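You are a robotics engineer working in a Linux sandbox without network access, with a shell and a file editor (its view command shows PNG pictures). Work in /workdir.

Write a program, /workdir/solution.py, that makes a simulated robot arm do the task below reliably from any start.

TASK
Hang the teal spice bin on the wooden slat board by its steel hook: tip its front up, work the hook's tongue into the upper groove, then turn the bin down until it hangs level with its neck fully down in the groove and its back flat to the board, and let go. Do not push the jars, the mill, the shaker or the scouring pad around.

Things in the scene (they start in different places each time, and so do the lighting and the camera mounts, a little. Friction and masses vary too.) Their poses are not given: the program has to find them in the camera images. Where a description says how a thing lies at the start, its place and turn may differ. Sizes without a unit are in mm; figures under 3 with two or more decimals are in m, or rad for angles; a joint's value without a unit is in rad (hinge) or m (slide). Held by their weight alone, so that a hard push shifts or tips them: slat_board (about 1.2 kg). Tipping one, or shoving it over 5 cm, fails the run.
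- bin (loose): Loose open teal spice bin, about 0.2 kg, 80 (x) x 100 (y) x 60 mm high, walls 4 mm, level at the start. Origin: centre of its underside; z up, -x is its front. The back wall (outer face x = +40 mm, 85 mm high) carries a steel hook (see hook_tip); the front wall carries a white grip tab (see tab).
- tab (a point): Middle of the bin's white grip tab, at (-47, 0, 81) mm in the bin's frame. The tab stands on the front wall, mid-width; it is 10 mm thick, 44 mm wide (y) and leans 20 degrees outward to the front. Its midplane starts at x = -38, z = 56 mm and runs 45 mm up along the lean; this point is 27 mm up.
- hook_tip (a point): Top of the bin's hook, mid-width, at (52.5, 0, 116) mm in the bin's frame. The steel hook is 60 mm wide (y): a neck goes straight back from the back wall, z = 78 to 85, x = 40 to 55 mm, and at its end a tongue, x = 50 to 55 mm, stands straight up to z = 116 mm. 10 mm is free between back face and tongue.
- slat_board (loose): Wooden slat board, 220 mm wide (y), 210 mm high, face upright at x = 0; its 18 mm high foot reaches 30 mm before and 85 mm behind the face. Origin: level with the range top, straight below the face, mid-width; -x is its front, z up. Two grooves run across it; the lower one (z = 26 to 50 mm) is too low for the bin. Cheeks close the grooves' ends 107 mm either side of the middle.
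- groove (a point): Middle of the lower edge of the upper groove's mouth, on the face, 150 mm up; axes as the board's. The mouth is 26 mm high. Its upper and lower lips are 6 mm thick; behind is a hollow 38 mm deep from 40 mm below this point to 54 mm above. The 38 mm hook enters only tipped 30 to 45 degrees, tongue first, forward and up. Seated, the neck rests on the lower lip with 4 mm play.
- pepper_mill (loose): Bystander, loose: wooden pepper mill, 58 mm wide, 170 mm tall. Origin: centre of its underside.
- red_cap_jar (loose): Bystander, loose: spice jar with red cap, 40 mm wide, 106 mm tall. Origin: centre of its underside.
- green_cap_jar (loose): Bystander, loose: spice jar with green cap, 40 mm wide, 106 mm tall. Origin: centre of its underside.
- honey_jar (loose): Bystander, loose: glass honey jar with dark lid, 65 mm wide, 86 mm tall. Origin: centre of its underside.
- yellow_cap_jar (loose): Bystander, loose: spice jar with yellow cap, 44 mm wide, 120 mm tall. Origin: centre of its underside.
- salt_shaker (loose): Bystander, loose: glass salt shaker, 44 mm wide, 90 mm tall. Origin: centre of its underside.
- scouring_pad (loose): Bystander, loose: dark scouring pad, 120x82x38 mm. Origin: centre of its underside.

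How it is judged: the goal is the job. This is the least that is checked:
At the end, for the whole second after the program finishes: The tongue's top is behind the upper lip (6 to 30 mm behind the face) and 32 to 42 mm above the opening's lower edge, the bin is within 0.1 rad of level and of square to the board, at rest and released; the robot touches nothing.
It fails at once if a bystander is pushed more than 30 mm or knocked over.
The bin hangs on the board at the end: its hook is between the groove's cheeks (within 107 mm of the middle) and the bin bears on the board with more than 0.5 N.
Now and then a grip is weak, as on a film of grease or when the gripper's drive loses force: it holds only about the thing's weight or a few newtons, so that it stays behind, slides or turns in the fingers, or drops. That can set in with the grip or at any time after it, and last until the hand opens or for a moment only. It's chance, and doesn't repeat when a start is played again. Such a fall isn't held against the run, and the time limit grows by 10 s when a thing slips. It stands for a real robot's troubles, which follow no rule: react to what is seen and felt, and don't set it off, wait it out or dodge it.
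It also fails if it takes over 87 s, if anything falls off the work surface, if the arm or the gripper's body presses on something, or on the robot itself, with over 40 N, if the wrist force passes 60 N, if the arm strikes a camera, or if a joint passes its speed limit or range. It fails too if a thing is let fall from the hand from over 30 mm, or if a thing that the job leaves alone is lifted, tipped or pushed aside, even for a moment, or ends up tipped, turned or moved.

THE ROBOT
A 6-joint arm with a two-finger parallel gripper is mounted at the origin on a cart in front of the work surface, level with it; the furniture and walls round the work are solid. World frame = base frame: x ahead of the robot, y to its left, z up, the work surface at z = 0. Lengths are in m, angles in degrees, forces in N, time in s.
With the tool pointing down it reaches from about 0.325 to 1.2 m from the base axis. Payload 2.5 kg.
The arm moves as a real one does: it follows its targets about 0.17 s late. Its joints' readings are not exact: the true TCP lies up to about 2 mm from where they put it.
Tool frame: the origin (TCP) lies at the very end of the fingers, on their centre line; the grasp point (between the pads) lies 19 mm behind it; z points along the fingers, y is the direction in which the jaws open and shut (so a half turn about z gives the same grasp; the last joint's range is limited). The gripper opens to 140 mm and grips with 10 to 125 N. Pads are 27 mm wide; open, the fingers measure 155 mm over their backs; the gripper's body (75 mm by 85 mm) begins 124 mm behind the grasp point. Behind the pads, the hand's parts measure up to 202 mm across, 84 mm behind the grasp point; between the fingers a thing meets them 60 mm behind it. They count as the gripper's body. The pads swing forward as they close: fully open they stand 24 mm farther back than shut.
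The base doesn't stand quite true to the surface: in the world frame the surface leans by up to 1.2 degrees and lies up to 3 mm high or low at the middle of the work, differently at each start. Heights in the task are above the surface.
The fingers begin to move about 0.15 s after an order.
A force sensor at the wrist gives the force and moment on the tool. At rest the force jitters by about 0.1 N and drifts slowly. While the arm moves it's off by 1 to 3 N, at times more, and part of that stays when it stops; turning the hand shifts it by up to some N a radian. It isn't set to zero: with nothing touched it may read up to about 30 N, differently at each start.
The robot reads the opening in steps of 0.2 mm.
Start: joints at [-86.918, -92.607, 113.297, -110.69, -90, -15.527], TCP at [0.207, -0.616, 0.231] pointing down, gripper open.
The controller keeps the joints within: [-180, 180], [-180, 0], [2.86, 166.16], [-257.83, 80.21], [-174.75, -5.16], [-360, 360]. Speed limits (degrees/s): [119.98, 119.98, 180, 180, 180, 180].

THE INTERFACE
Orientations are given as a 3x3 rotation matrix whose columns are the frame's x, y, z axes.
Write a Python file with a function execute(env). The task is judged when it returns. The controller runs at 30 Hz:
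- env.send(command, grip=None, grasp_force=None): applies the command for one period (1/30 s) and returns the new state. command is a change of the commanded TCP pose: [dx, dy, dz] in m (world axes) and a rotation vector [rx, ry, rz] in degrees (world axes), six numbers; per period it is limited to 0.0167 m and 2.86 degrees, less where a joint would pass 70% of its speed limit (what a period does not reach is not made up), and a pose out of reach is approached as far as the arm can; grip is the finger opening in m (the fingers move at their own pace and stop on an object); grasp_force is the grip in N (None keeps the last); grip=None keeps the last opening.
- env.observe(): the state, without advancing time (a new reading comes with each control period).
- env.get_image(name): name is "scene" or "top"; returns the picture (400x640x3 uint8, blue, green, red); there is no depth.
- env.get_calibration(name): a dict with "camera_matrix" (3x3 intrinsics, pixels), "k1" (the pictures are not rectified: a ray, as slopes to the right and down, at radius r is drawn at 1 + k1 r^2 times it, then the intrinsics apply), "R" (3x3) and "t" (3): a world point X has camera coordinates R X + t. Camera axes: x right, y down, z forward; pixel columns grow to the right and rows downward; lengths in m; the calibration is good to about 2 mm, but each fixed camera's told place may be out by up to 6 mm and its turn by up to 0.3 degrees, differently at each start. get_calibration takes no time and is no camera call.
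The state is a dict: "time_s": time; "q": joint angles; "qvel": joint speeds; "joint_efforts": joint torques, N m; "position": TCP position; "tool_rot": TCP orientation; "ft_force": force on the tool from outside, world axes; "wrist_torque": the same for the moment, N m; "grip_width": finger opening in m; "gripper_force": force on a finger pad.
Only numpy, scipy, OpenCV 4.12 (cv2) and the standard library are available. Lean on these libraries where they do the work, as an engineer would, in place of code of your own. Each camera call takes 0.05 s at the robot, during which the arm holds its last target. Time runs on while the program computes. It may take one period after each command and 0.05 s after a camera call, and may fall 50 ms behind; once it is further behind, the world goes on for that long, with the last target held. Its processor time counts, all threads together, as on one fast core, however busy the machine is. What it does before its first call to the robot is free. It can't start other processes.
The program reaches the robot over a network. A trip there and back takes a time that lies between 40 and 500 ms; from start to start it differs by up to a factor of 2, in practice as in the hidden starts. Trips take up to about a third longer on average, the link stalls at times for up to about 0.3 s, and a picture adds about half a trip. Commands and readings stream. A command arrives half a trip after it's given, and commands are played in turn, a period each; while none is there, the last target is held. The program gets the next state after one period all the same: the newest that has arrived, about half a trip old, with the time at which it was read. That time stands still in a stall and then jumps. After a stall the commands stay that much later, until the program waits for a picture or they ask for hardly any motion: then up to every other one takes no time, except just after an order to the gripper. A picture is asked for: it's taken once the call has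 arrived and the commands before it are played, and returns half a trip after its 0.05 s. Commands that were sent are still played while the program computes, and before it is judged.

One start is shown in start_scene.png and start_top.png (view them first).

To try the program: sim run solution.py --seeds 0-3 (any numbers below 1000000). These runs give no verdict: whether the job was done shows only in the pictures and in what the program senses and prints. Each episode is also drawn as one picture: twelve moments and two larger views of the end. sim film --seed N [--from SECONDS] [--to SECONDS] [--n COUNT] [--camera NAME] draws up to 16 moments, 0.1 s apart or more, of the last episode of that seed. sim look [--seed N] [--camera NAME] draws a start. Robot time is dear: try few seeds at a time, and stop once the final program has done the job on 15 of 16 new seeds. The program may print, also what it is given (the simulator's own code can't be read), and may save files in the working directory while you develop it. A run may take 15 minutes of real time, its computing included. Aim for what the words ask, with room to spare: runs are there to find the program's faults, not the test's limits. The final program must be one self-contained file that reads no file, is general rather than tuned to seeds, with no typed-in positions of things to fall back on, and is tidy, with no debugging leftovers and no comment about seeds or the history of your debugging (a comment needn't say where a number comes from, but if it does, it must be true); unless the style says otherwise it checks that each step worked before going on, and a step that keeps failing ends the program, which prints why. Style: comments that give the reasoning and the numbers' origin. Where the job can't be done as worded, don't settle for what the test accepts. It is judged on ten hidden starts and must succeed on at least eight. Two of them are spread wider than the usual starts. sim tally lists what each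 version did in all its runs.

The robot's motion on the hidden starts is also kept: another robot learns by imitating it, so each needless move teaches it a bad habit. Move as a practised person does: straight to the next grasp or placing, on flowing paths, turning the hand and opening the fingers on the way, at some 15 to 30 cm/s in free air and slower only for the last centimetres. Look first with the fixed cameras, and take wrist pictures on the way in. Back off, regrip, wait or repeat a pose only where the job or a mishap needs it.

View /workdir/start_scene.png

View /workdir/start_top.png

```bash
cd /workdir; ls -la; sim --help; sim run --help; sim look --help; sim film --help; nproc; python3 -c "import numpy, scipy, cv2; print(numpy.__version__, scipy.__version__, cv2.__version__)"
```

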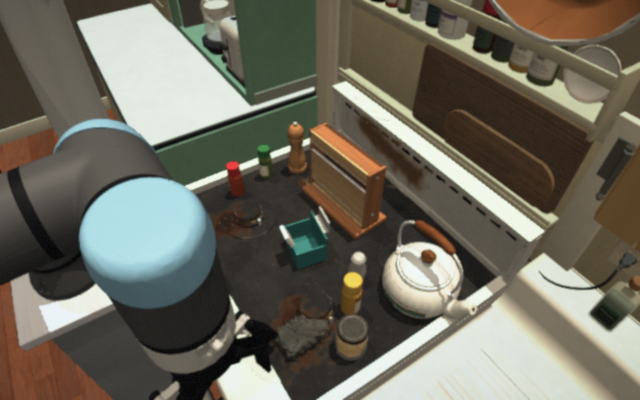

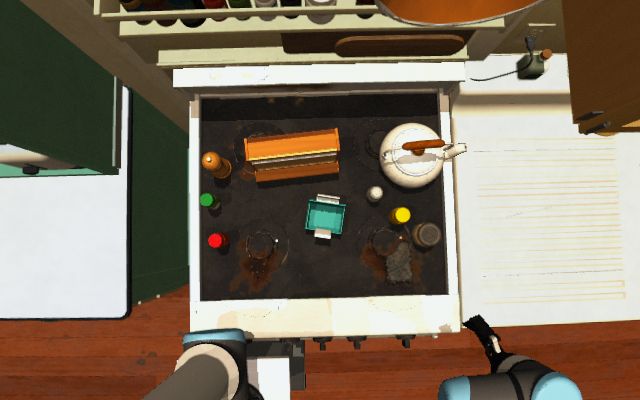

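```text
total 736
drwxr-xr-x  3 agent agent   4096 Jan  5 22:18 .
drwxr-xr-x 23 root  root    4096 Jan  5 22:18 ..
drwxr-xr-x  2 agent agent   4096 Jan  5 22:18 pics
-rw-r--r--  1 agent agent 375560 Jan  1  1970 start_scene.png
-rw-r--r--  1 agent agent 362614 Jan  1  1970 start_top.png
usage: sim [-h] {run,look,film,tally} ...

positional arguments:
  {run,look,film,tally}

options:
  -h, --help            show this help message and exit
usage: sim run [-h] [--seeds SEEDS] [--film] program

positional arguments:
  program

options:
  -h, --help     show this help message and exit
  --seeds SEEDS
  --film
usage: sim look [-h] [--seed SEED] [--camera CAMERA]

options:
  -h, --help       show this help message and exit
  --seed SEED
  --camera CAMERA
usage: sim film [-h] [--seed SEED] [--from START] [--to STOP] [--n N]
                [--camera CAMERA]

options:
  -h, --help       show this help message and exit
  --seed SEED
  --from START
  --to STOP
  --n N
  --camera CAMERA
4
2.3.5 1.16.1 4.12.0
```

```bash
cd /workdir; mkdir -p data; cat > probe.py <<'E'
import numpy as np, pickle, os, time
def execute(env):
    d={'s':env.observe()}
    for n in ('scene','top'):
        d[n]=env.get_image(n); d['c'+n]=env.get_calibration(n)
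        print(env.observe()['time_s'])
    d['top2']=env.get_image('top')
    k=len(os.listdir('data'))
    key=int(abs(d['ctop']['t'][0])*1e8)%100000
    print('key',key)
    pickle.dump(d,open(f'data/p{key}.pkl','wb'))
    print(d['s'], d['ctop'], d['cscene'])
E
time sim run probe.py --seeds 0-7; ls data pics
```

```text
seed 0: ran (2.99 s)
  peaks (forces smoothed over 0.04 s; joint_speed as a share of its limit): {'wrist_N': 0.04, 'joint_speed': 0.0}
  printed:
    0.3833
    0.9667
    key 69182
    {'time_s': 0.0, 'q': array([ -86.91888816,  -92.60782147,  113.29895385, -110.68926466,
            -90.00025814,  -15.53023212]), 'qvel': array([ 0.05030468, -0.02221857, -0.12745346, -0.01464345, -0.07328833,
           -0.01483365]), 'joint_efforts': array([-3.53299380e-01, -3.92167739e+01, -4.48994509e+01, -4.30838095e+00,
           -1.34142476e-02,  8.11576186e-03]), 'position': array([ 0.20740847, -0.61600927,  0.23119378]), 'tool_rot': array([[ 3.19146951e-01, -9.47705241e-01, -6.25096570e-06],
           [-9.47705240e-01, -3.19146951e-01,  3.23087275e-05],
           [-3.26141270e-05, -4.38715892e-06, -9.99999999e-01]]), 'ft_force': array([  3.8981582 ,   7.57618475, -12.69546265]), 'wrist_torque': array([ 0.25355314, -0.0131528 ,  0.07083259]), 'gripper_force': 0.0, 'grip_width': 0.13991900000000002} {'camera_matrix': array([[495.05235881,   0.        , 319.27445075],
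           [  0.        , 495.05235881, 193.2514017 ],
           [  0.        ,   0.        ,   1.        ]]), 'k1': -0.07108143202360043, 'R': array([[ 0.00267445, -0.99995201, -0.00942431],
           [-0.9967035 , -0.00190134, -0.08110802],
           [ 0.08108621,  0.00961016, -0.99666076]]), 't': array([-0.25069182,  0.61159772,  1.38215171])} {'camera_matrix': array([[413.64243258,   0.        , 322.86294831],
           [  0.        , 413.64243258, 202.32975408],
           [  0.        ,   0.        ,   1.        ]]), 'k1': -0.082219772278461, 'R': array([[ 0.83063009, -0.55600295, -0.03023861],
           [-0.42300665, -0.59476425, -0.68360871],
           [ 0.36210361,  0.58061709, -0.72922203]]), 't': array([-0.63143528,  0.15546516,  1.04902045])}
seed 1: ran (3.03 s)
  peaks (forces smoothed over 0.04 s; joint_speed as a share of its limit): {'wrist_N': 0.04, 'joint_speed': 0.0}
  printed:
    0.3833
    0.9583
    key 86074
    {'time_s': 0.0, 'q': array([ -86.91744577,  -92.60649781,  113.29694214, -110.69070127,
            -89.999848  ,  -15.5264455 ]), 'qvel': array([-0.01072447,  0.01617325, -0.11487304,  0.03976851,  0.06031337,
            0.09503988]), 'joint_efforts': array([ 7.15407942e-01, -4.01442861e+01, -4.46887720e+01, -4.27876219e+00,
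            4.99304591e-02,  1.97483685e-02]), 'position': array([ 0.20742816, -0.6160338 ,  0.23120529]), 'tool_rot': array([[ 3.19108176e-01, -9.47718298e-01,  2.89015435e-06],
           [-9.47718298e-01, -3.19108176e-01, -4.33531662e-06],
           [ 5.03093077e-06, -1.35561718e-06, -1.00000000e+00]]), 'ft_force': array([ 1.15140565, -7.16276084, -3.27208227]), 'wrist_torque': array([0.02568599, 0.00095982, 0.01857778]), 'gripper_force': 0.0, 'grip_width': 0.13991900000000002} {'camera_matrix': array([[495.05235881,   0.        , 319.27445075],
           [  0.        , 495.05235881, 193.2514017 ],
           [  0.        ,   0.        ,   1.        ]]), 'k1': -0.07108143202360043, 'R': array([[-0.0191854 , -0.99979193,  0.0069297 ],
           [-0.99900222,  0.01888975, -0.04046911],
           [ 0.04032979, -0.0076992 , -0.99915676]]), 't': array([-0.25586075,  0.58267879,  1.39456652])} {'camera_matrix': array([[413.64243258,   0.        , 322.86294831],
           [  0.        , 413.64243258, 202.32975408],
           [  0.        ,   0.        ,   1.        ]]), 'k1': -0.082219772278461, 'R': array([[ 0.83138731, -0.55547104, -0.01571816],
           [-0.41824702, -0.60687625, -0.67584809],
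           [ 0.36587507,  0.5684656 , -0.73687332]]), 't': array([-0.65234382,  0.17623625,  1.02633922])}
seed 2: ran (3.42 s)
  peaks (forces smoothed over 0.04 s; joint_speed as a share of its limit): {'wrist_N': 0.03, 'joint_speed': 0.0}
  printed:
    0.4833
    1.1917
    key 38143
    {'time_s': 0.0, 'q': array([ -86.91549626,  -92.60644898,  113.29786623, -110.6893999 ,
            -90.00141855,  -15.52529392]), 'qvel': array([-0.02975049, -0.03488596,  0.03940033,  0.04777632, -0.01356348,
           -0.07842624]), 'joint_efforts': array([-5.99832077e-01, -3.90588038e+01, -4.49432077e+01, -4.31494779e+00,
           -2.12394127e-02, -1.49564704e-02]), 'position': array([ 0.20743833, -0.61601008,  0.23119148]), 'tool_rot': array([[ 3.19121374e-01, -9.47713853e-01, -2.66171150e-05],
           [-9.47713853e-01, -3.19121375e-01,  3.38261032e-05],
           [-4.05515570e-05,  1.44307760e-05, -9.99999999e-01]]), 'ft_force': array([ -0.2907049 ,  -2.77865447, -10.87897864]), 'wrist_torque': array([ 0.05928549, -0.16343577,  0.04130674]), 'gripper_force': 0.0, 'grip_width': 0.13991900000000002} {'camera_matrix': array([[495.05235881,   0.        , 319.27445075],
           [  0.        , 495.05235881, 193.2514017 ],
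           [  0.        ,   0.        ,   1.        ]]), 'k1': -0.07108143202360043, 'R': array([[-0.02934303, -0.99938673, -0.01910885],
           [-0.99618888,  0.03080937, -0.08159957],
           [ 0.08213826,  0.01664165, -0.99648199]]), 't': array([-0.24338143,  0.60353715,  1.40555902])} {'camera_matrix': array([[413.64243258,   0.        , 322.86294831],
           [  0.        , 413.64243258, 202.32975408],
           [  0.        ,   0.        ,   1.        ]]), 'k1': -0.082219772278461, 'R': array([[ 0.83758484, -0.5463028 , -0.00221161],
           [-0.39937865, -0.60955024, -0.68479574],
           [ 0.37275774,  0.5744578 , -0.72873171]]), 't': array([-0.64314548,  0.13530841,  1.04711162])}
seed 3: ran (2.84 s)
  peaks (forces smoothed over 0.04 s; joint_speed as a share of its limit): {'wrist_N': 0.06, 'joint_speed': 0.0}
  printed:
    0.35
    0.8333
    key 63388
    {'time_s': 0.0, 'q': array([ -86.91689663,  -92.60670898,  113.296426  , -110.68955941,
            -89.9979053 ,  -15.52719048]), 'qvel': array([-0.07654396,  0.05335193, -0.00771618,  0.06390013, -0.02932329,
           -0.06726857]), 'joint_efforts': array([-9.49086874e-01, -3.98084445e+01, -4.47842131e+01, -4.26940085e+00,
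           -4.83892261e-02, -3.08460973e-03]), 'position': array([ 0.20744614, -0.61602885,  0.2312111 ]), 'tool_rot': array([[ 3.19129582e-01, -9.47711089e-01,  3.63586061e-05],
           [-9.47711090e-01, -3.19129582e-01,  4.71320972e-06],
           [ 7.13634562e-06, -3.59615788e-05, -9.99999999e-01]]), 'ft_force': array([ 3.55780903, -0.04680275,  0.26878027]), 'wrist_torque': array([-0.00897896, -0.04475316,  0.03387211]), 'gripper_force': 0.0, 'grip_width': 0.13991900000000002} {'camera_matrix': array([[495.05235881,   0.        , 319.27445075],
           [  0.        , 495.05235881, 193.2514017 ],
           [  0.        ,   0.        ,   1.        ]]), 'k1': -0.07108143202360043, 'R': array([[-0.01237873, -0.99988003, -0.00931126],
           [-0.99635258,  0.01312025, -0.08431724],
           [ 0.08442929,  0.00823356, -0.99639546]]), 't': array([-0.25463388,  0.59342727,  1.39404751])} {'camera_matrix': array([[413.64243258,   0.        , 322.86294831],
           [  0.        , 413.64243258, 202.32975408],
           [  0.        ,   0.        ,   1.        ]]), 'k1': -0.082219772278461, 'R': array([[ 0.85699408, -0.51426713,  0.0330221 ],
           [-0.35120731, -0.62975529, -0.69286485],
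           [ 0.37711346,  0.58218347, -0.72031093]]), 't': array([-0.635862  ,  0.12578218,  1.03741655])}
seed 4: ran (3.31 s)
  peaks (forces smoothed over 0.04 s; joint_speed as a share of its limit): {'wrist_N': 0.04, 'joint_speed': 0.0}
  printed:
    0.5
    1.0917
    key 33165
    {'time_s': 0.0, 'q': array([ -86.91710248,  -92.60643761,  113.29745863, -110.68841089,
            -89.99955369,  -15.52727934]), 'qvel': array([ 0.00566931,  0.03368928, -0.04018208, -0.03034153, -0.02330227,
            0.01946558]), 'joint_efforts': array([ 6.06993436e-01, -4.03975931e+01, -4.46585580e+01, -4.26721794e+00,
           -1.38612609e-03, -1.15467969e-02]), 'position': array([ 0.20743266, -0.61601306,  0.23119394]), 'tool_rot': array([[ 3.19127647e-01, -9.47711742e-01,  5.32827385e-06],
           [-9.47711741e-01, -3.19127646e-01,  4.59083284e-05],
           [-4.18074623e-05, -1.97002845e-05, -9.99999999e-01]]), 'ft_force': array([-8.8177311 , -0.70793507, -2.68422383]), 'wrist_torque': array([-0.03857372,  0.24046315,  0.07593946]), 'gripper_force': 0.0, 'grip_width': 0.13991900000000002} {'camera_matrix': array([[495.05235881,   0.        , 319.27445075],
           [  0.        , 495.05235881, 193.2514017 ],
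           [  0.        ,   0.        ,   1.        ]]), 'k1': -0.07108143202360043, 'R': array([[-0.03279321, -0.99941351,  0.00986075],
           [-0.99688125,  0.03199837, -0.07213797],
           [ 0.07178013, -0.01219564, -0.99734592]]), 't': array([-0.25133166,  0.62510885,  1.37411456])} {'camera_matrix': array([[413.64243258,   0.        , 322.86294831],
           [  0.        , 413.64243258, 202.32975408],
           [  0.        ,   0.        ,   1.        ]]), 'k1': -0.082219772278461, 'R': array([[ 0.83311218, -0.55307247, -0.0059109 ],
           [-0.4229063 , -0.630078  , -0.6512695 ],
           [ 0.35647491,  0.54508031, -0.75882349]]), 't': array([-0.6485662 ,  0.15268527,  1.04637894])}
seed 5: ran (3.19 s)
  peaks (forces smoothed over 0.04 s; joint_speed as a share of its limit): {'wrist_N': 0.05, 'joint_speed': 0.0}
  printed:
    0.4917
    1.0917
    key 94483
    {'time_s': 0.0, 'q': array([ -86.91678878,  -92.60796803,  113.29708478, -110.6917703 ,
            -89.99927331,  -15.52910352]), 'qvel': array([ 0.02827721,  0.0978983 , -0.06522336, -0.05152764,  0.03026677,
           -0.00769993]), 'joint_efforts': array([-5.71646439e-01, -3.88293486e+01, -4.50286816e+01, -4.30495557e+00,
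           -3.66166414e-02,  9.87758093e-03]), 'position': array([ 0.20743905, -0.61603525,  0.23122197]), 'tool_rot': array([[ 3.19163008e-01, -9.47699833e-01,  1.51557620e-05],
           [-9.47699832e-01, -3.19163009e-01, -4.55640490e-05],
           [ 4.80182003e-05,  1.79245838e-07, -9.99999999e-01]]), 'ft_force': array([ 1.76859006, -8.92381059, -1.73225481]), 'wrist_torque': array([-0.61467557, -0.07051173, -0.27240684]), 'gripper_force': 0.0, 'grip_width': 0.13991900000000002} {'camera_matrix': array([[495.05235881,   0.        , 319.27445075],
           [  0.        , 495.05235881, 193.2514017 ],
           [  0.        ,   0.        ,   1.        ]]), 'k1': -0.07108143202360043, 'R': array([[-0.01985081, -0.99969096, -0.01496398],
           [-0.99582463,  0.02110346, -0.08881414],
           [ 0.08910249,  0.01313847, -0.9959358 ]]), 't': array([-0.25294484,  0.60679436,  1.39873009])} {'camera_matrix': array([[413.64243258,   0.        , 322.86294831],
           [  0.        , 413.64243258, 202.32975408],
           [  0.        ,   0.        ,   1.        ]]), 'k1': -0.082219772278461, 'R': array([[ 0.81788318, -0.57502731, -0.02026572],
           [-0.42067624, -0.57357199, -0.70288454],
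           [ 0.39255396,  0.58340275, -0.7110152 ]]), 't': array([-0.64656548,  0.20178651,  1.00976119])}
seed 6: ran (3.6 s)
  peaks (forces smoothed over 0.04 s; joint_speed as a share of its limit): {'wrist_N': 0.04, 'joint_speed': 0.0}
  printed:
    0.5083
    1.375
    key 35509
    {'time_s': 0.0, 'q': array([ -86.91901871,  -92.60820395,  113.29702942, -110.69018087,
            -90.00189857,  -15.52552359]), 'qvel': array([-0.04612393,  0.0838478 ,  0.00985407, -0.05879438, -0.02584127,
            0.02332208]), 'joint_efforts': array([ 4.43513244e-01, -3.98282864e+01, -4.47788213e+01, -4.26438316e+00,
            4.23012303e-02,  9.39187349e-03]), 'position': array([ 0.20739807, -0.61603457,  0.23122185]), 'tool_rot': array([[ 3.19066909e-01, -9.47732191e-01, -3.18170060e-05],
           [-9.47732192e-01, -3.19066908e-01, -2.54029949e-05],
           [ 1.39234823e-05,  3.82592559e-05, -9.99999999e-01]]), 'ft_force': array([-3.98941028, 10.05537347,  1.12628428]), 'wrist_torque': array([ 0.30990784,  0.14889191, -0.28647407]), 'gripper_force': 0.0, 'grip_width': 0.13991900000000002} {'camera_matrix': array([[495.05235881,   0.        , 319.27445075],
           [  0.        , 495.05235881, 193.2514017 ],
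           [  0.        ,   0.        ,   1.        ]]), 'k1': -0.07108143202360043, 'R': array([[ 0.02379274, -0.99969536, -0.00656406],
           [-0.99781235, -0.0233418 , -0.06185205],
           [ 0.06167999,  0.00802133, -0.99806374]]), 't': array([-0.28535509,  0.58438486,  1.4172683 ])} {'camera_matrix': array([[413.64243258,   0.        , 322.86294831],
           [  0.        , 413.64243258, 202.32975408],
           [  0.        ,   0.        ,   1.        ]]), 'k1': -0.082219772278461, 'R': array([[ 0.82726882, -0.56116366, -0.02686329],
           [-0.43242809, -0.60550364, -0.66811024],
           [ 0.35865337,  0.56432322, -0.74357721]]), 't': array([-0.64274727,  0.19191497,  1.04354114])}
seed 7: ran (3.54 s)
  peaks (forces smoothed over 0.04 s; joint_speed as a share of its limit): {'wrist_N': 0.03, 'joint_speed': 0.0}
  printed:
    0.525
    1.275
    key 6543
    {'time_s': 0.0, 'q': array([ -86.91848665,  -92.60638832,  113.29672983, -110.69232163,
            -89.99953727,  -15.52864061]), 'qvel': array([-0.03547658,  0.00745726, -0.05674839,  0.04648382,  0.07392404,
           -0.04864579]), 'joint_efforts': array([-9.11246498e-01, -3.88898871e+01, -4.49931650e+01, -4.27107252e+00,
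           -5.10109976e-02, -2.92977445e-02]), 'position': array([ 0.20741959, -0.61604981,  0.23120991]), 'tool_rot': array([[ 3.19127268e-01, -9.47711869e-01,  9.92237062e-06],
           [-9.47711868e-01, -3.19127268e-01, -3.40754354e-05],
           [ 3.54601936e-05,  1.47085219e-06, -9.99999999e-01]]), 'ft_force': array([ 2.10803058, -7.06703089,  0.79252489]), 'wrist_torque': array([-0.16074582, -0.06002242, -0.07241308]), 'gripper_force': 0.0, 'grip_width': 0.13991900000000002} {'camera_matrix': array([[495.05235881,   0.        , 319.27445075],
           [  0.        , 495.05235881, 193.2514017 ],
           [  0.        ,   0.        ,   1.        ]]), 'k1': -0.07108143202360043, 'R': array([[-0.01594976, -0.99982255,  0.01002316],
           [-0.99722674,  0.01517794, -0.07285912],
           [ 0.07269406, -0.01115745, -0.99729188]]), 't': array([-0.27806543,  0.59137678,  1.37256132])} {'camera_matrix': array([[413.64243258,   0.        , 322.86294831],
           [  0.        , 413.64243258, 202.32975408],
           [  0.        ,   0.        ,   1.        ]]), 'k1': -0.082219772278461, 'R': array([[ 0.80895807, -0.58771014, -0.01355091],
           [-0.42167208, -0.56404403, -0.70996266],
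           [ 0.40960895,  0.58004407, -0.70410893]]), 't': array([-0.64939881,  0.18837764,  1.0169197 ])}
8 run
data:
p33165.pkl
p35509.pkl
p38143.pkl
p63388.pkl
p6543.pkl
p69182.pkl
p86074.pkl
p94483.pkl

pics:

real	0m23.138s
user	0m0.034s
sys	0m0.013s
```

```bash
cd /workdir; i=0; for k in 69182 86074 38143 63388 33165 94483 35509 6543; do mv data/p$k.pkl data/s$i.pkl; i=$((i+1)); done
cat > v.py <<'E'
import pickle,cv2,numpy as np
D=[pickle.load(open(f'data/s{i}.pkl','rb')) for i in range(8)]
for n,(x0,x1,y0,y1) in (('top',(180,480,70,320)),('scene',(200,500,90,340))):
    T=[cv2.resize(d[n][y0:y1,x0:x1],None,fx=1.6,fy=1.6,interpolation=cv2.INTER_CUBIC) for d in D]
    cv2.imwrite(f'm_{n}.png',np.vstack([np.hstack(T[:4]),np.hstack(T[4:])]))
for d in D: print([(-d[c]['R'].T@d[c]['t']).round(3) for c in ('ctop','cscene')], np.std(d['top'].astype(float)-d['top2']))
E
python3 v.py
```

View /workdir/m_top.png

View /workdir/m_scene.png

```text
[array([ 0.498, -0.263,  1.425]), array([ 0.21 , -0.868,  0.852])] 2.0458910593476083
[array([ 0.521, -0.256,  1.419]), array([ 0.241, -0.839,  0.865])] 2.1142840579150293
[array([ 0.479, -0.285,  1.445]), array([ 0.202, -0.87 ,  0.854])] 2.0887583531332714
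[array([ 0.47 , -0.274,  1.437]), array([ 0.198, -0.852,  0.855])] 2.0681918531254215
[array([ 0.516, -0.254,  1.418]), array([ 0.232, -0.833,  0.89 ])] 2.0147006034609958
[array([ 0.475, -0.284,  1.443]), array([ 0.217, -0.845,  0.847])] 2.0489006733842077
[array([ 0.502, -0.283,  1.449]), array([ 0.24 , -0.833,  0.887])] 2.0595270443139557
[array([ 0.486, -0.272,  1.415]), array([ 0.188, -0.865,  0.841])] 2.1310301328283225
```

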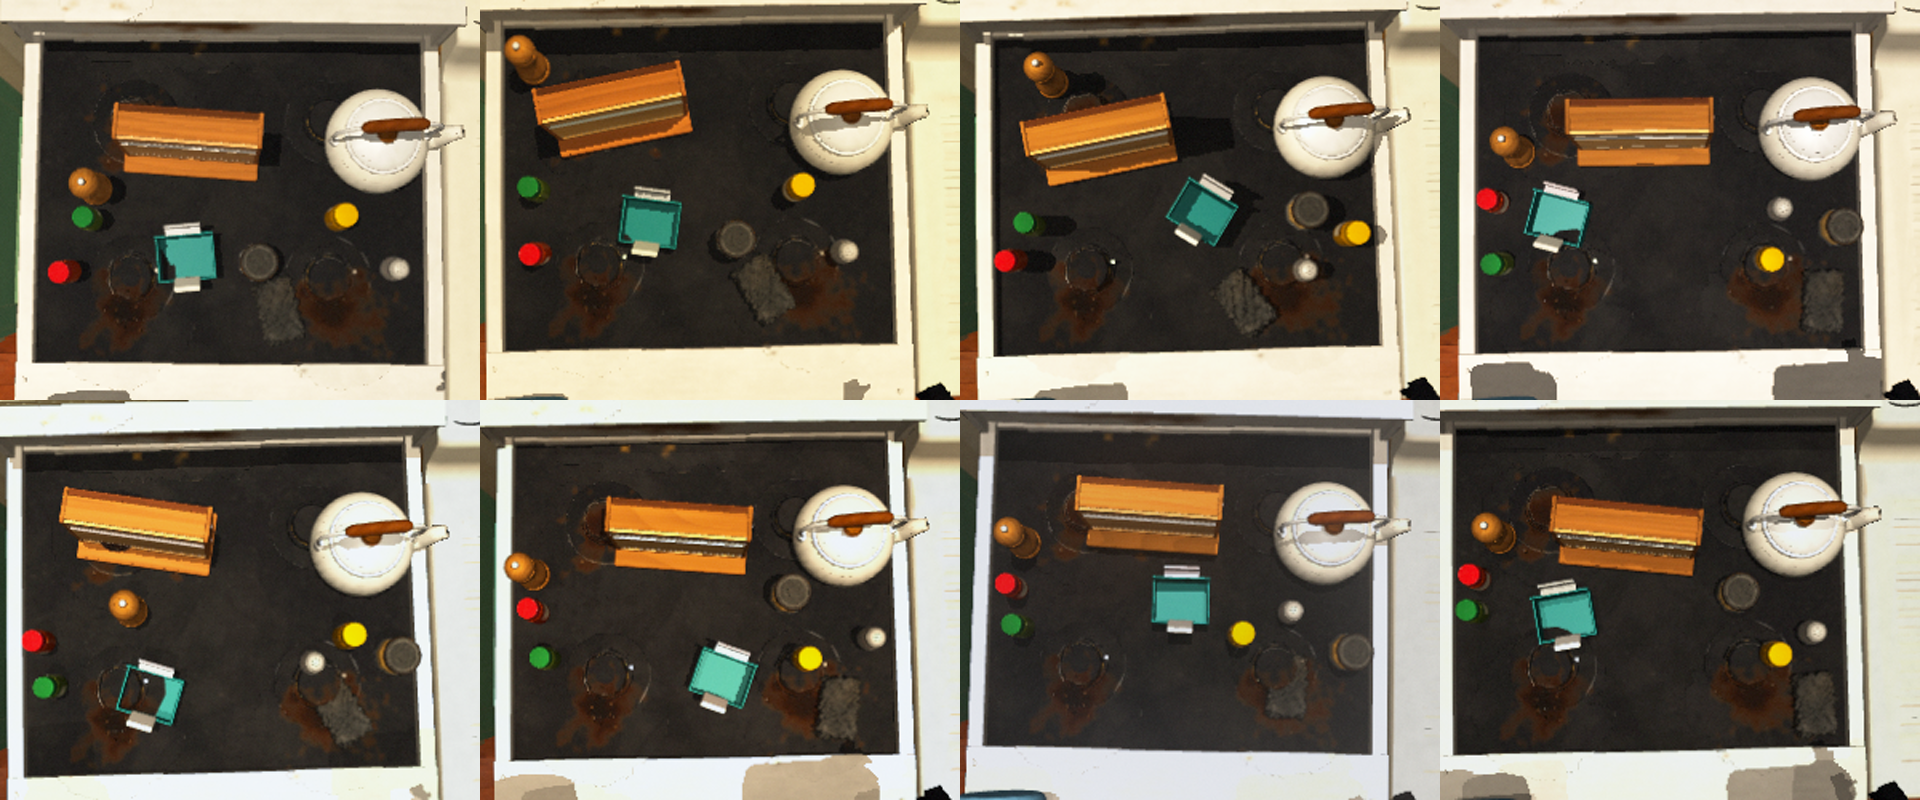

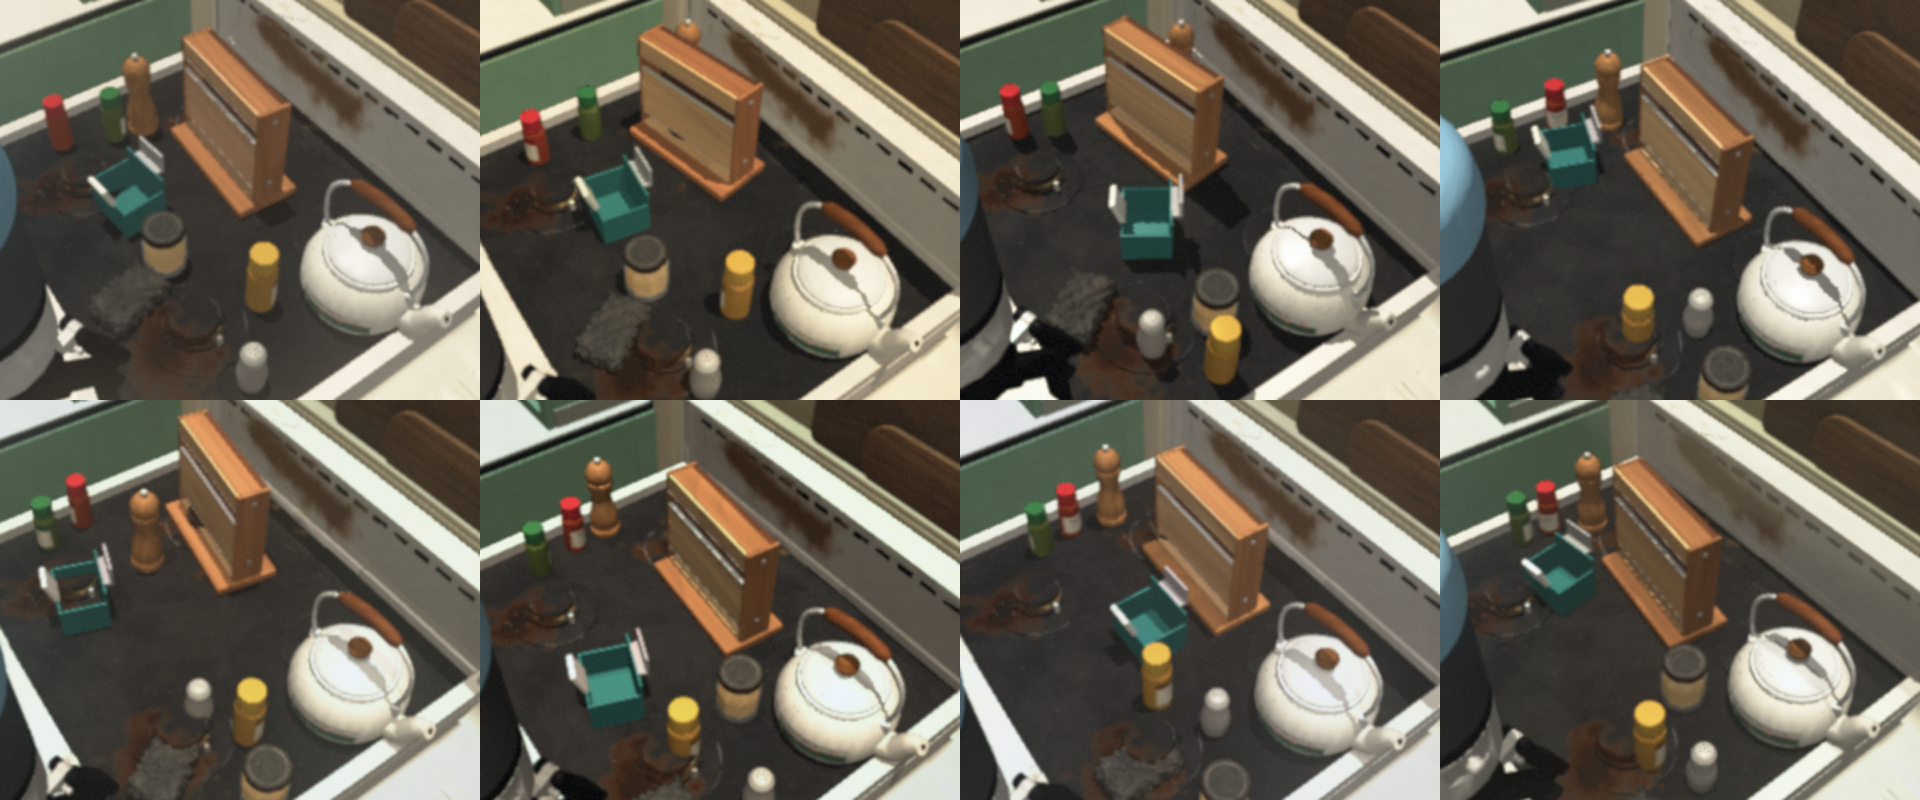

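```bash
cd /workdir; cat > v.py <<'E'
import pickle,cv2,numpy as np
D=[pickle.load(open(f'data/s{i}.pkl','rb')) for i in range(8)]
def z(i,n,cx,cy,w,h,f): return cv2.resize(D[i][n][cy-h:cy+h,cx-w:cx+w],None,fx=f,fy=f,interpolation=cv2.INTER_CUBIC)
cv2.imwrite('a.png',np.vstack([np.hstack([z(5,'top',305,155,60,60,7),z(5,'scene',348,188,60,60,7)]),np.hstack([z(1,'top',262,140,60,60,7),z(1,'scene',336,162,60,60,7)])]))
cv2.imwrite('b.png',np.vstack([np.hstack([z(5,'top',332,243,35,35,8),z(5,'scene',282,265,35,35,8),z(2,'scene',316,226,35,35,8)]),np.hstack([z(1,'top',286,208,35,35,8),z(1,'scene',285,212,35,35,8),z(0,'scene',280,206,35,35,8)])]))
E
python3 v.py; sim look --seed 5 --camera foo; sim look --seed 5
```

View /workdir/a.png

View /workdir/b.png

```text
picture: /workdir/pics/look_2.png
refused: cameras: scene, top
```

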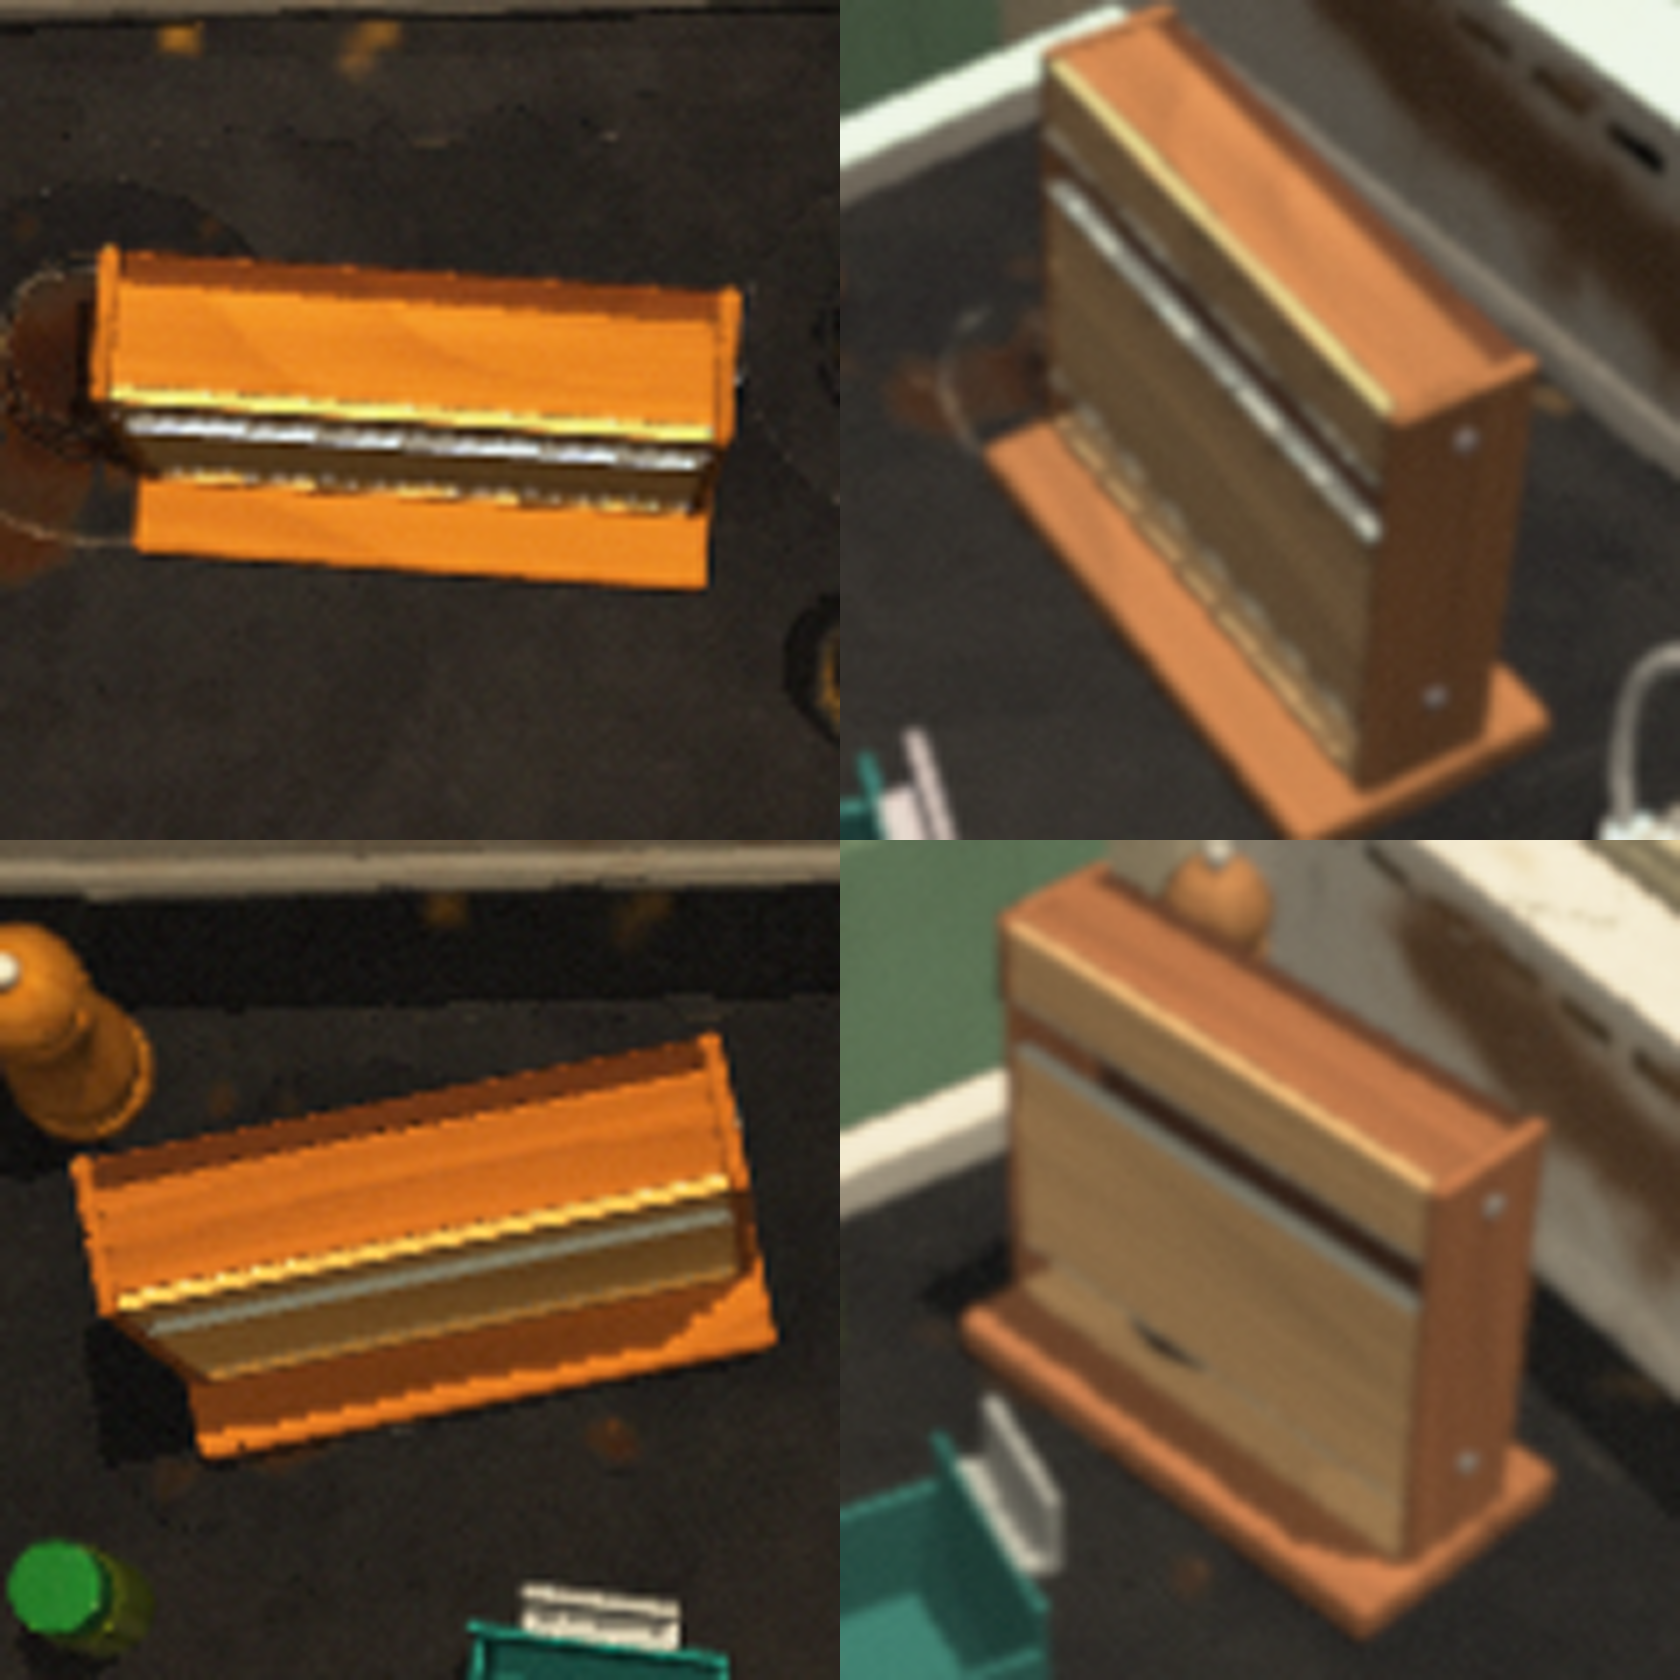

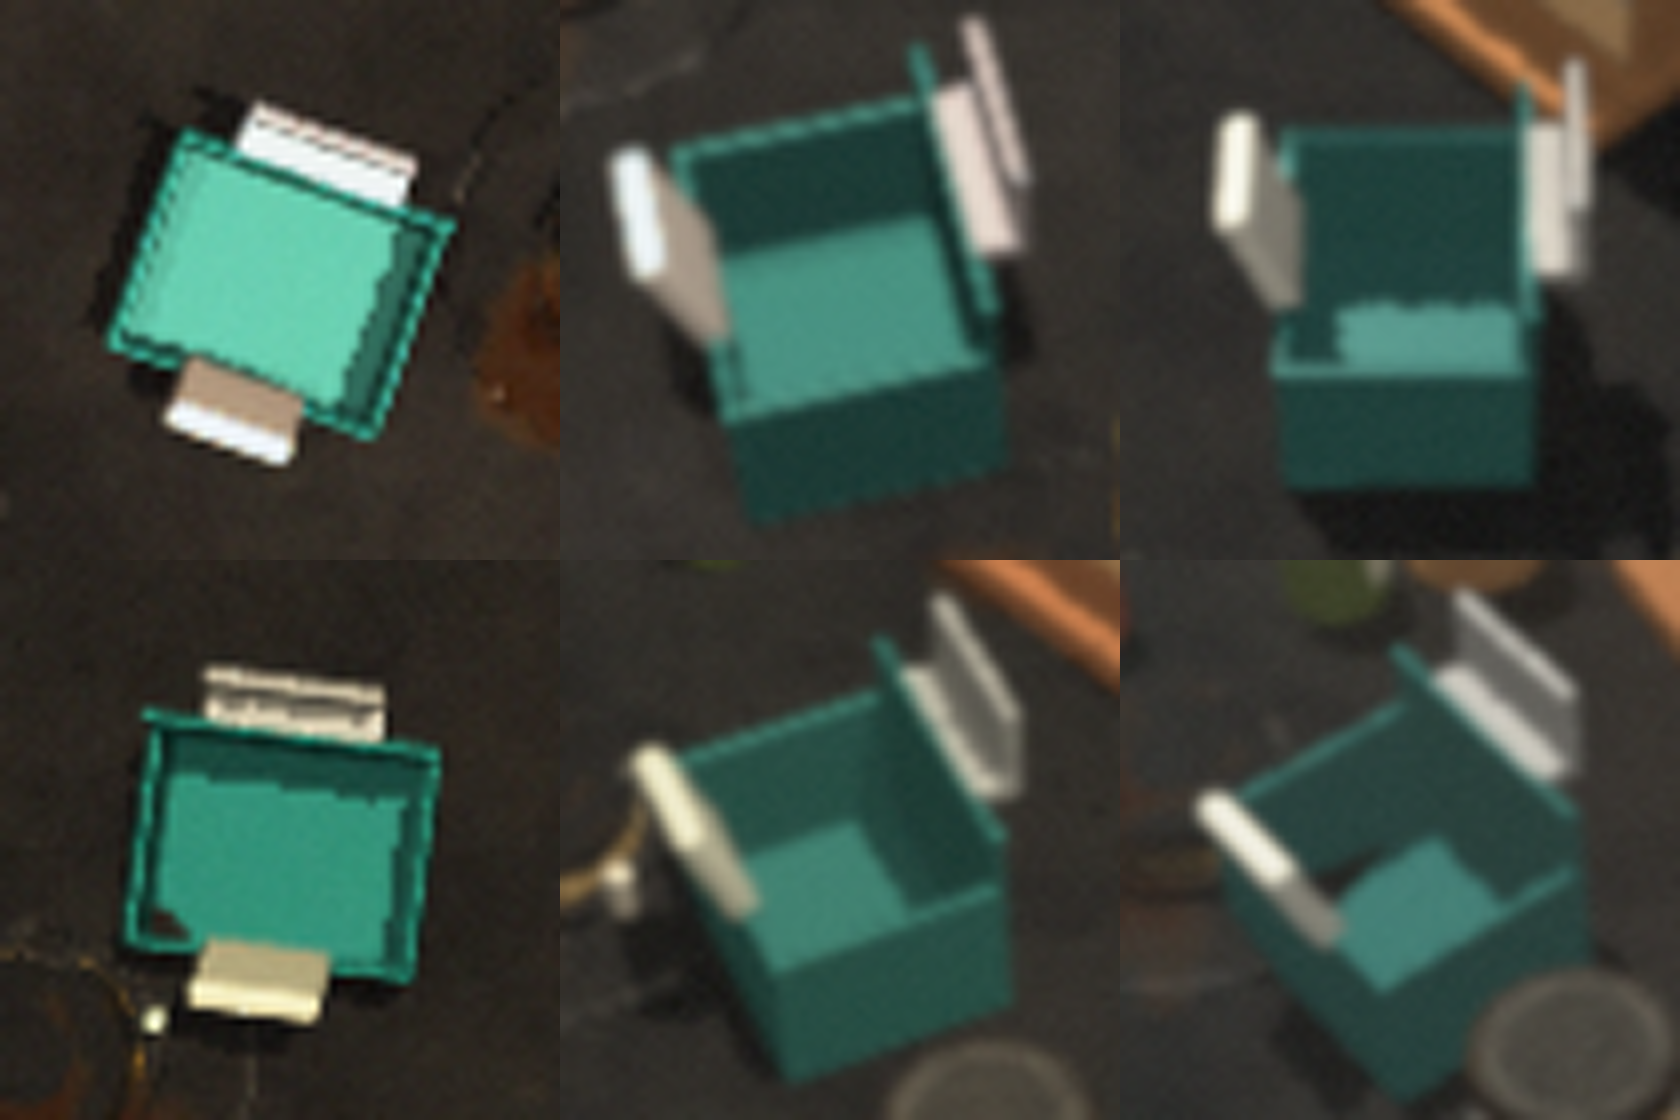

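```bash
cd /workdir; cat > cs.py <<'E'
import numpy as np, heapq, cv2
from scipy import ndimage as ni
# clearance of hook vs board in 2D; reference = heel corner of hook (bin x=55,z=78)
def outline():
    P=np.array([(-15,-78),(-15,0),(0,0),(0,38),(-5,38),(-5,7),(-19,7),(-19,-18),(-95,-18)],float)
    return np.vstack([np.linspace(a,b,int(np.linalg.norm(b-a)*3)) for a,b in zip(P[:-1],P[1:])])
O=outline(); B=[(0,6,-150,0),(0,6,26,60),(0,56,54,60),(38,56,-150,60)]
def clear(x,z,th):
    c,s=np.cos(np.radians(th)),np.sin(np.radians(th))
    X=np.asarray(x)[...,None]+O[:,0]*c+O[:,1]*s; Z=np.asarray(z)[...,None]-O[:,0]*s+O[:,1]*c
    return np.min([np.hypot(np.maximum(0,np.maximum(a-X,X-b)),np.maximum(0,np.maximum(c_-Z,Z-d))).min(-1) for a,b,c_,d in B],0)
if __name__=='__main__':
  xs=np.arange(-40,22,.5); zs=np.arange(-25,22,.5); X,Z=np.meshgrid(xs,zs)
  for th in (50,45,43,40,35,30,25,20,15,10,5,0):
    C=clear(X,Z,th)
    c,s=np.cos(np.radians(th)),np.sin(np.radians(th))
    ins=(X-5*c+38*s>8)&(Z+5*s+38*c>27)&(X>3)&(Z>-5)
    k=np.unravel_index(np.argmax(C*ins),C.shape)
    b=0
    for t in np.arange(.5,8,.1):
        L,_=ni.label(C>t,np.ones((3,3)))
        if L[k] and L[k]==L[30,0]: b=t
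    print(th,'best inside',X[k],Z[k],C[k].round(1),'bottleneck',round(b,1))
    if th==43:
        for j in range(0,len(xs),4): i=np.argmax(C[:,j]); print('   ',xs[j],zs[i],C[i,j].round(1))
E
python3 cs.py
```

View /workdir/pics/look_2.png

```text
50 best inside 3.5 4.5 4.1 bottleneck 4.1
45 best inside 3.5 5.5 5.0 bottleneck 4.5
43 best inside 3.5 5.5 5.5 bottleneck 3.9
    -40.0 -15.0 19.0
    -38.0 -15.0 17.6
    -36.0 -14.5 16.2
    -34.0 -14.5 14.8
    -32.0 -14.5 13.4
    -30.0 -14.5 12.1
    -28.0 -14.5 10.6
    -26.0 -14.0 9.5
    -24.0 -13.5 8.3
    -22.0 -12.5 7.3
    -20.0 -12.0 6.4
    -18.0 -11.0 5.7
    -16.0 -10.0 4.8
    -14.0 -9.0 4.1
    -12.0 -7.0 4.0
    -10.0 -4.5 4.1
    -8.0 -2.5 4.1
    -6.0 -0.5 4.0
    -4.0 2.0 4.1
    -2.0 4.0 4.2
    0.0 5.0 4.9
    2.0 6.0 5.7
    4.0 5.5 5.3
    6.0 4.5 4.5
    8.0 4.0 4.1
    10.0 -0.5 2.1
    12.0 -5.0 0.1
    14.0 -25.0 0.0
    16.0 -25.0 0.0
    18.0 -25.0 0.0
    20.0 -25.0 0.0
40 best inside 3.5 6.0 5.9 bottleneck 3.3
35 best inside 5.5 6.0 6.0 bottleneck 2.2
30 best inside 12.0 4.0 6.5 bottleneck 1.2
25 best inside 11.0 5.5 6.9 bottleneck 0
20 best inside 11.5 7.0 6.6 bottleneck 0
15 best inside 12.0 8.0 5.5 bottleneck 0
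10 best inside 12.0 6.5 4.3 bottleneck 0
5 best inside 13.0 12.5 3.1 bottleneck 0
0 best inside 13.5 1.5 1.5 bottleneck 0
```

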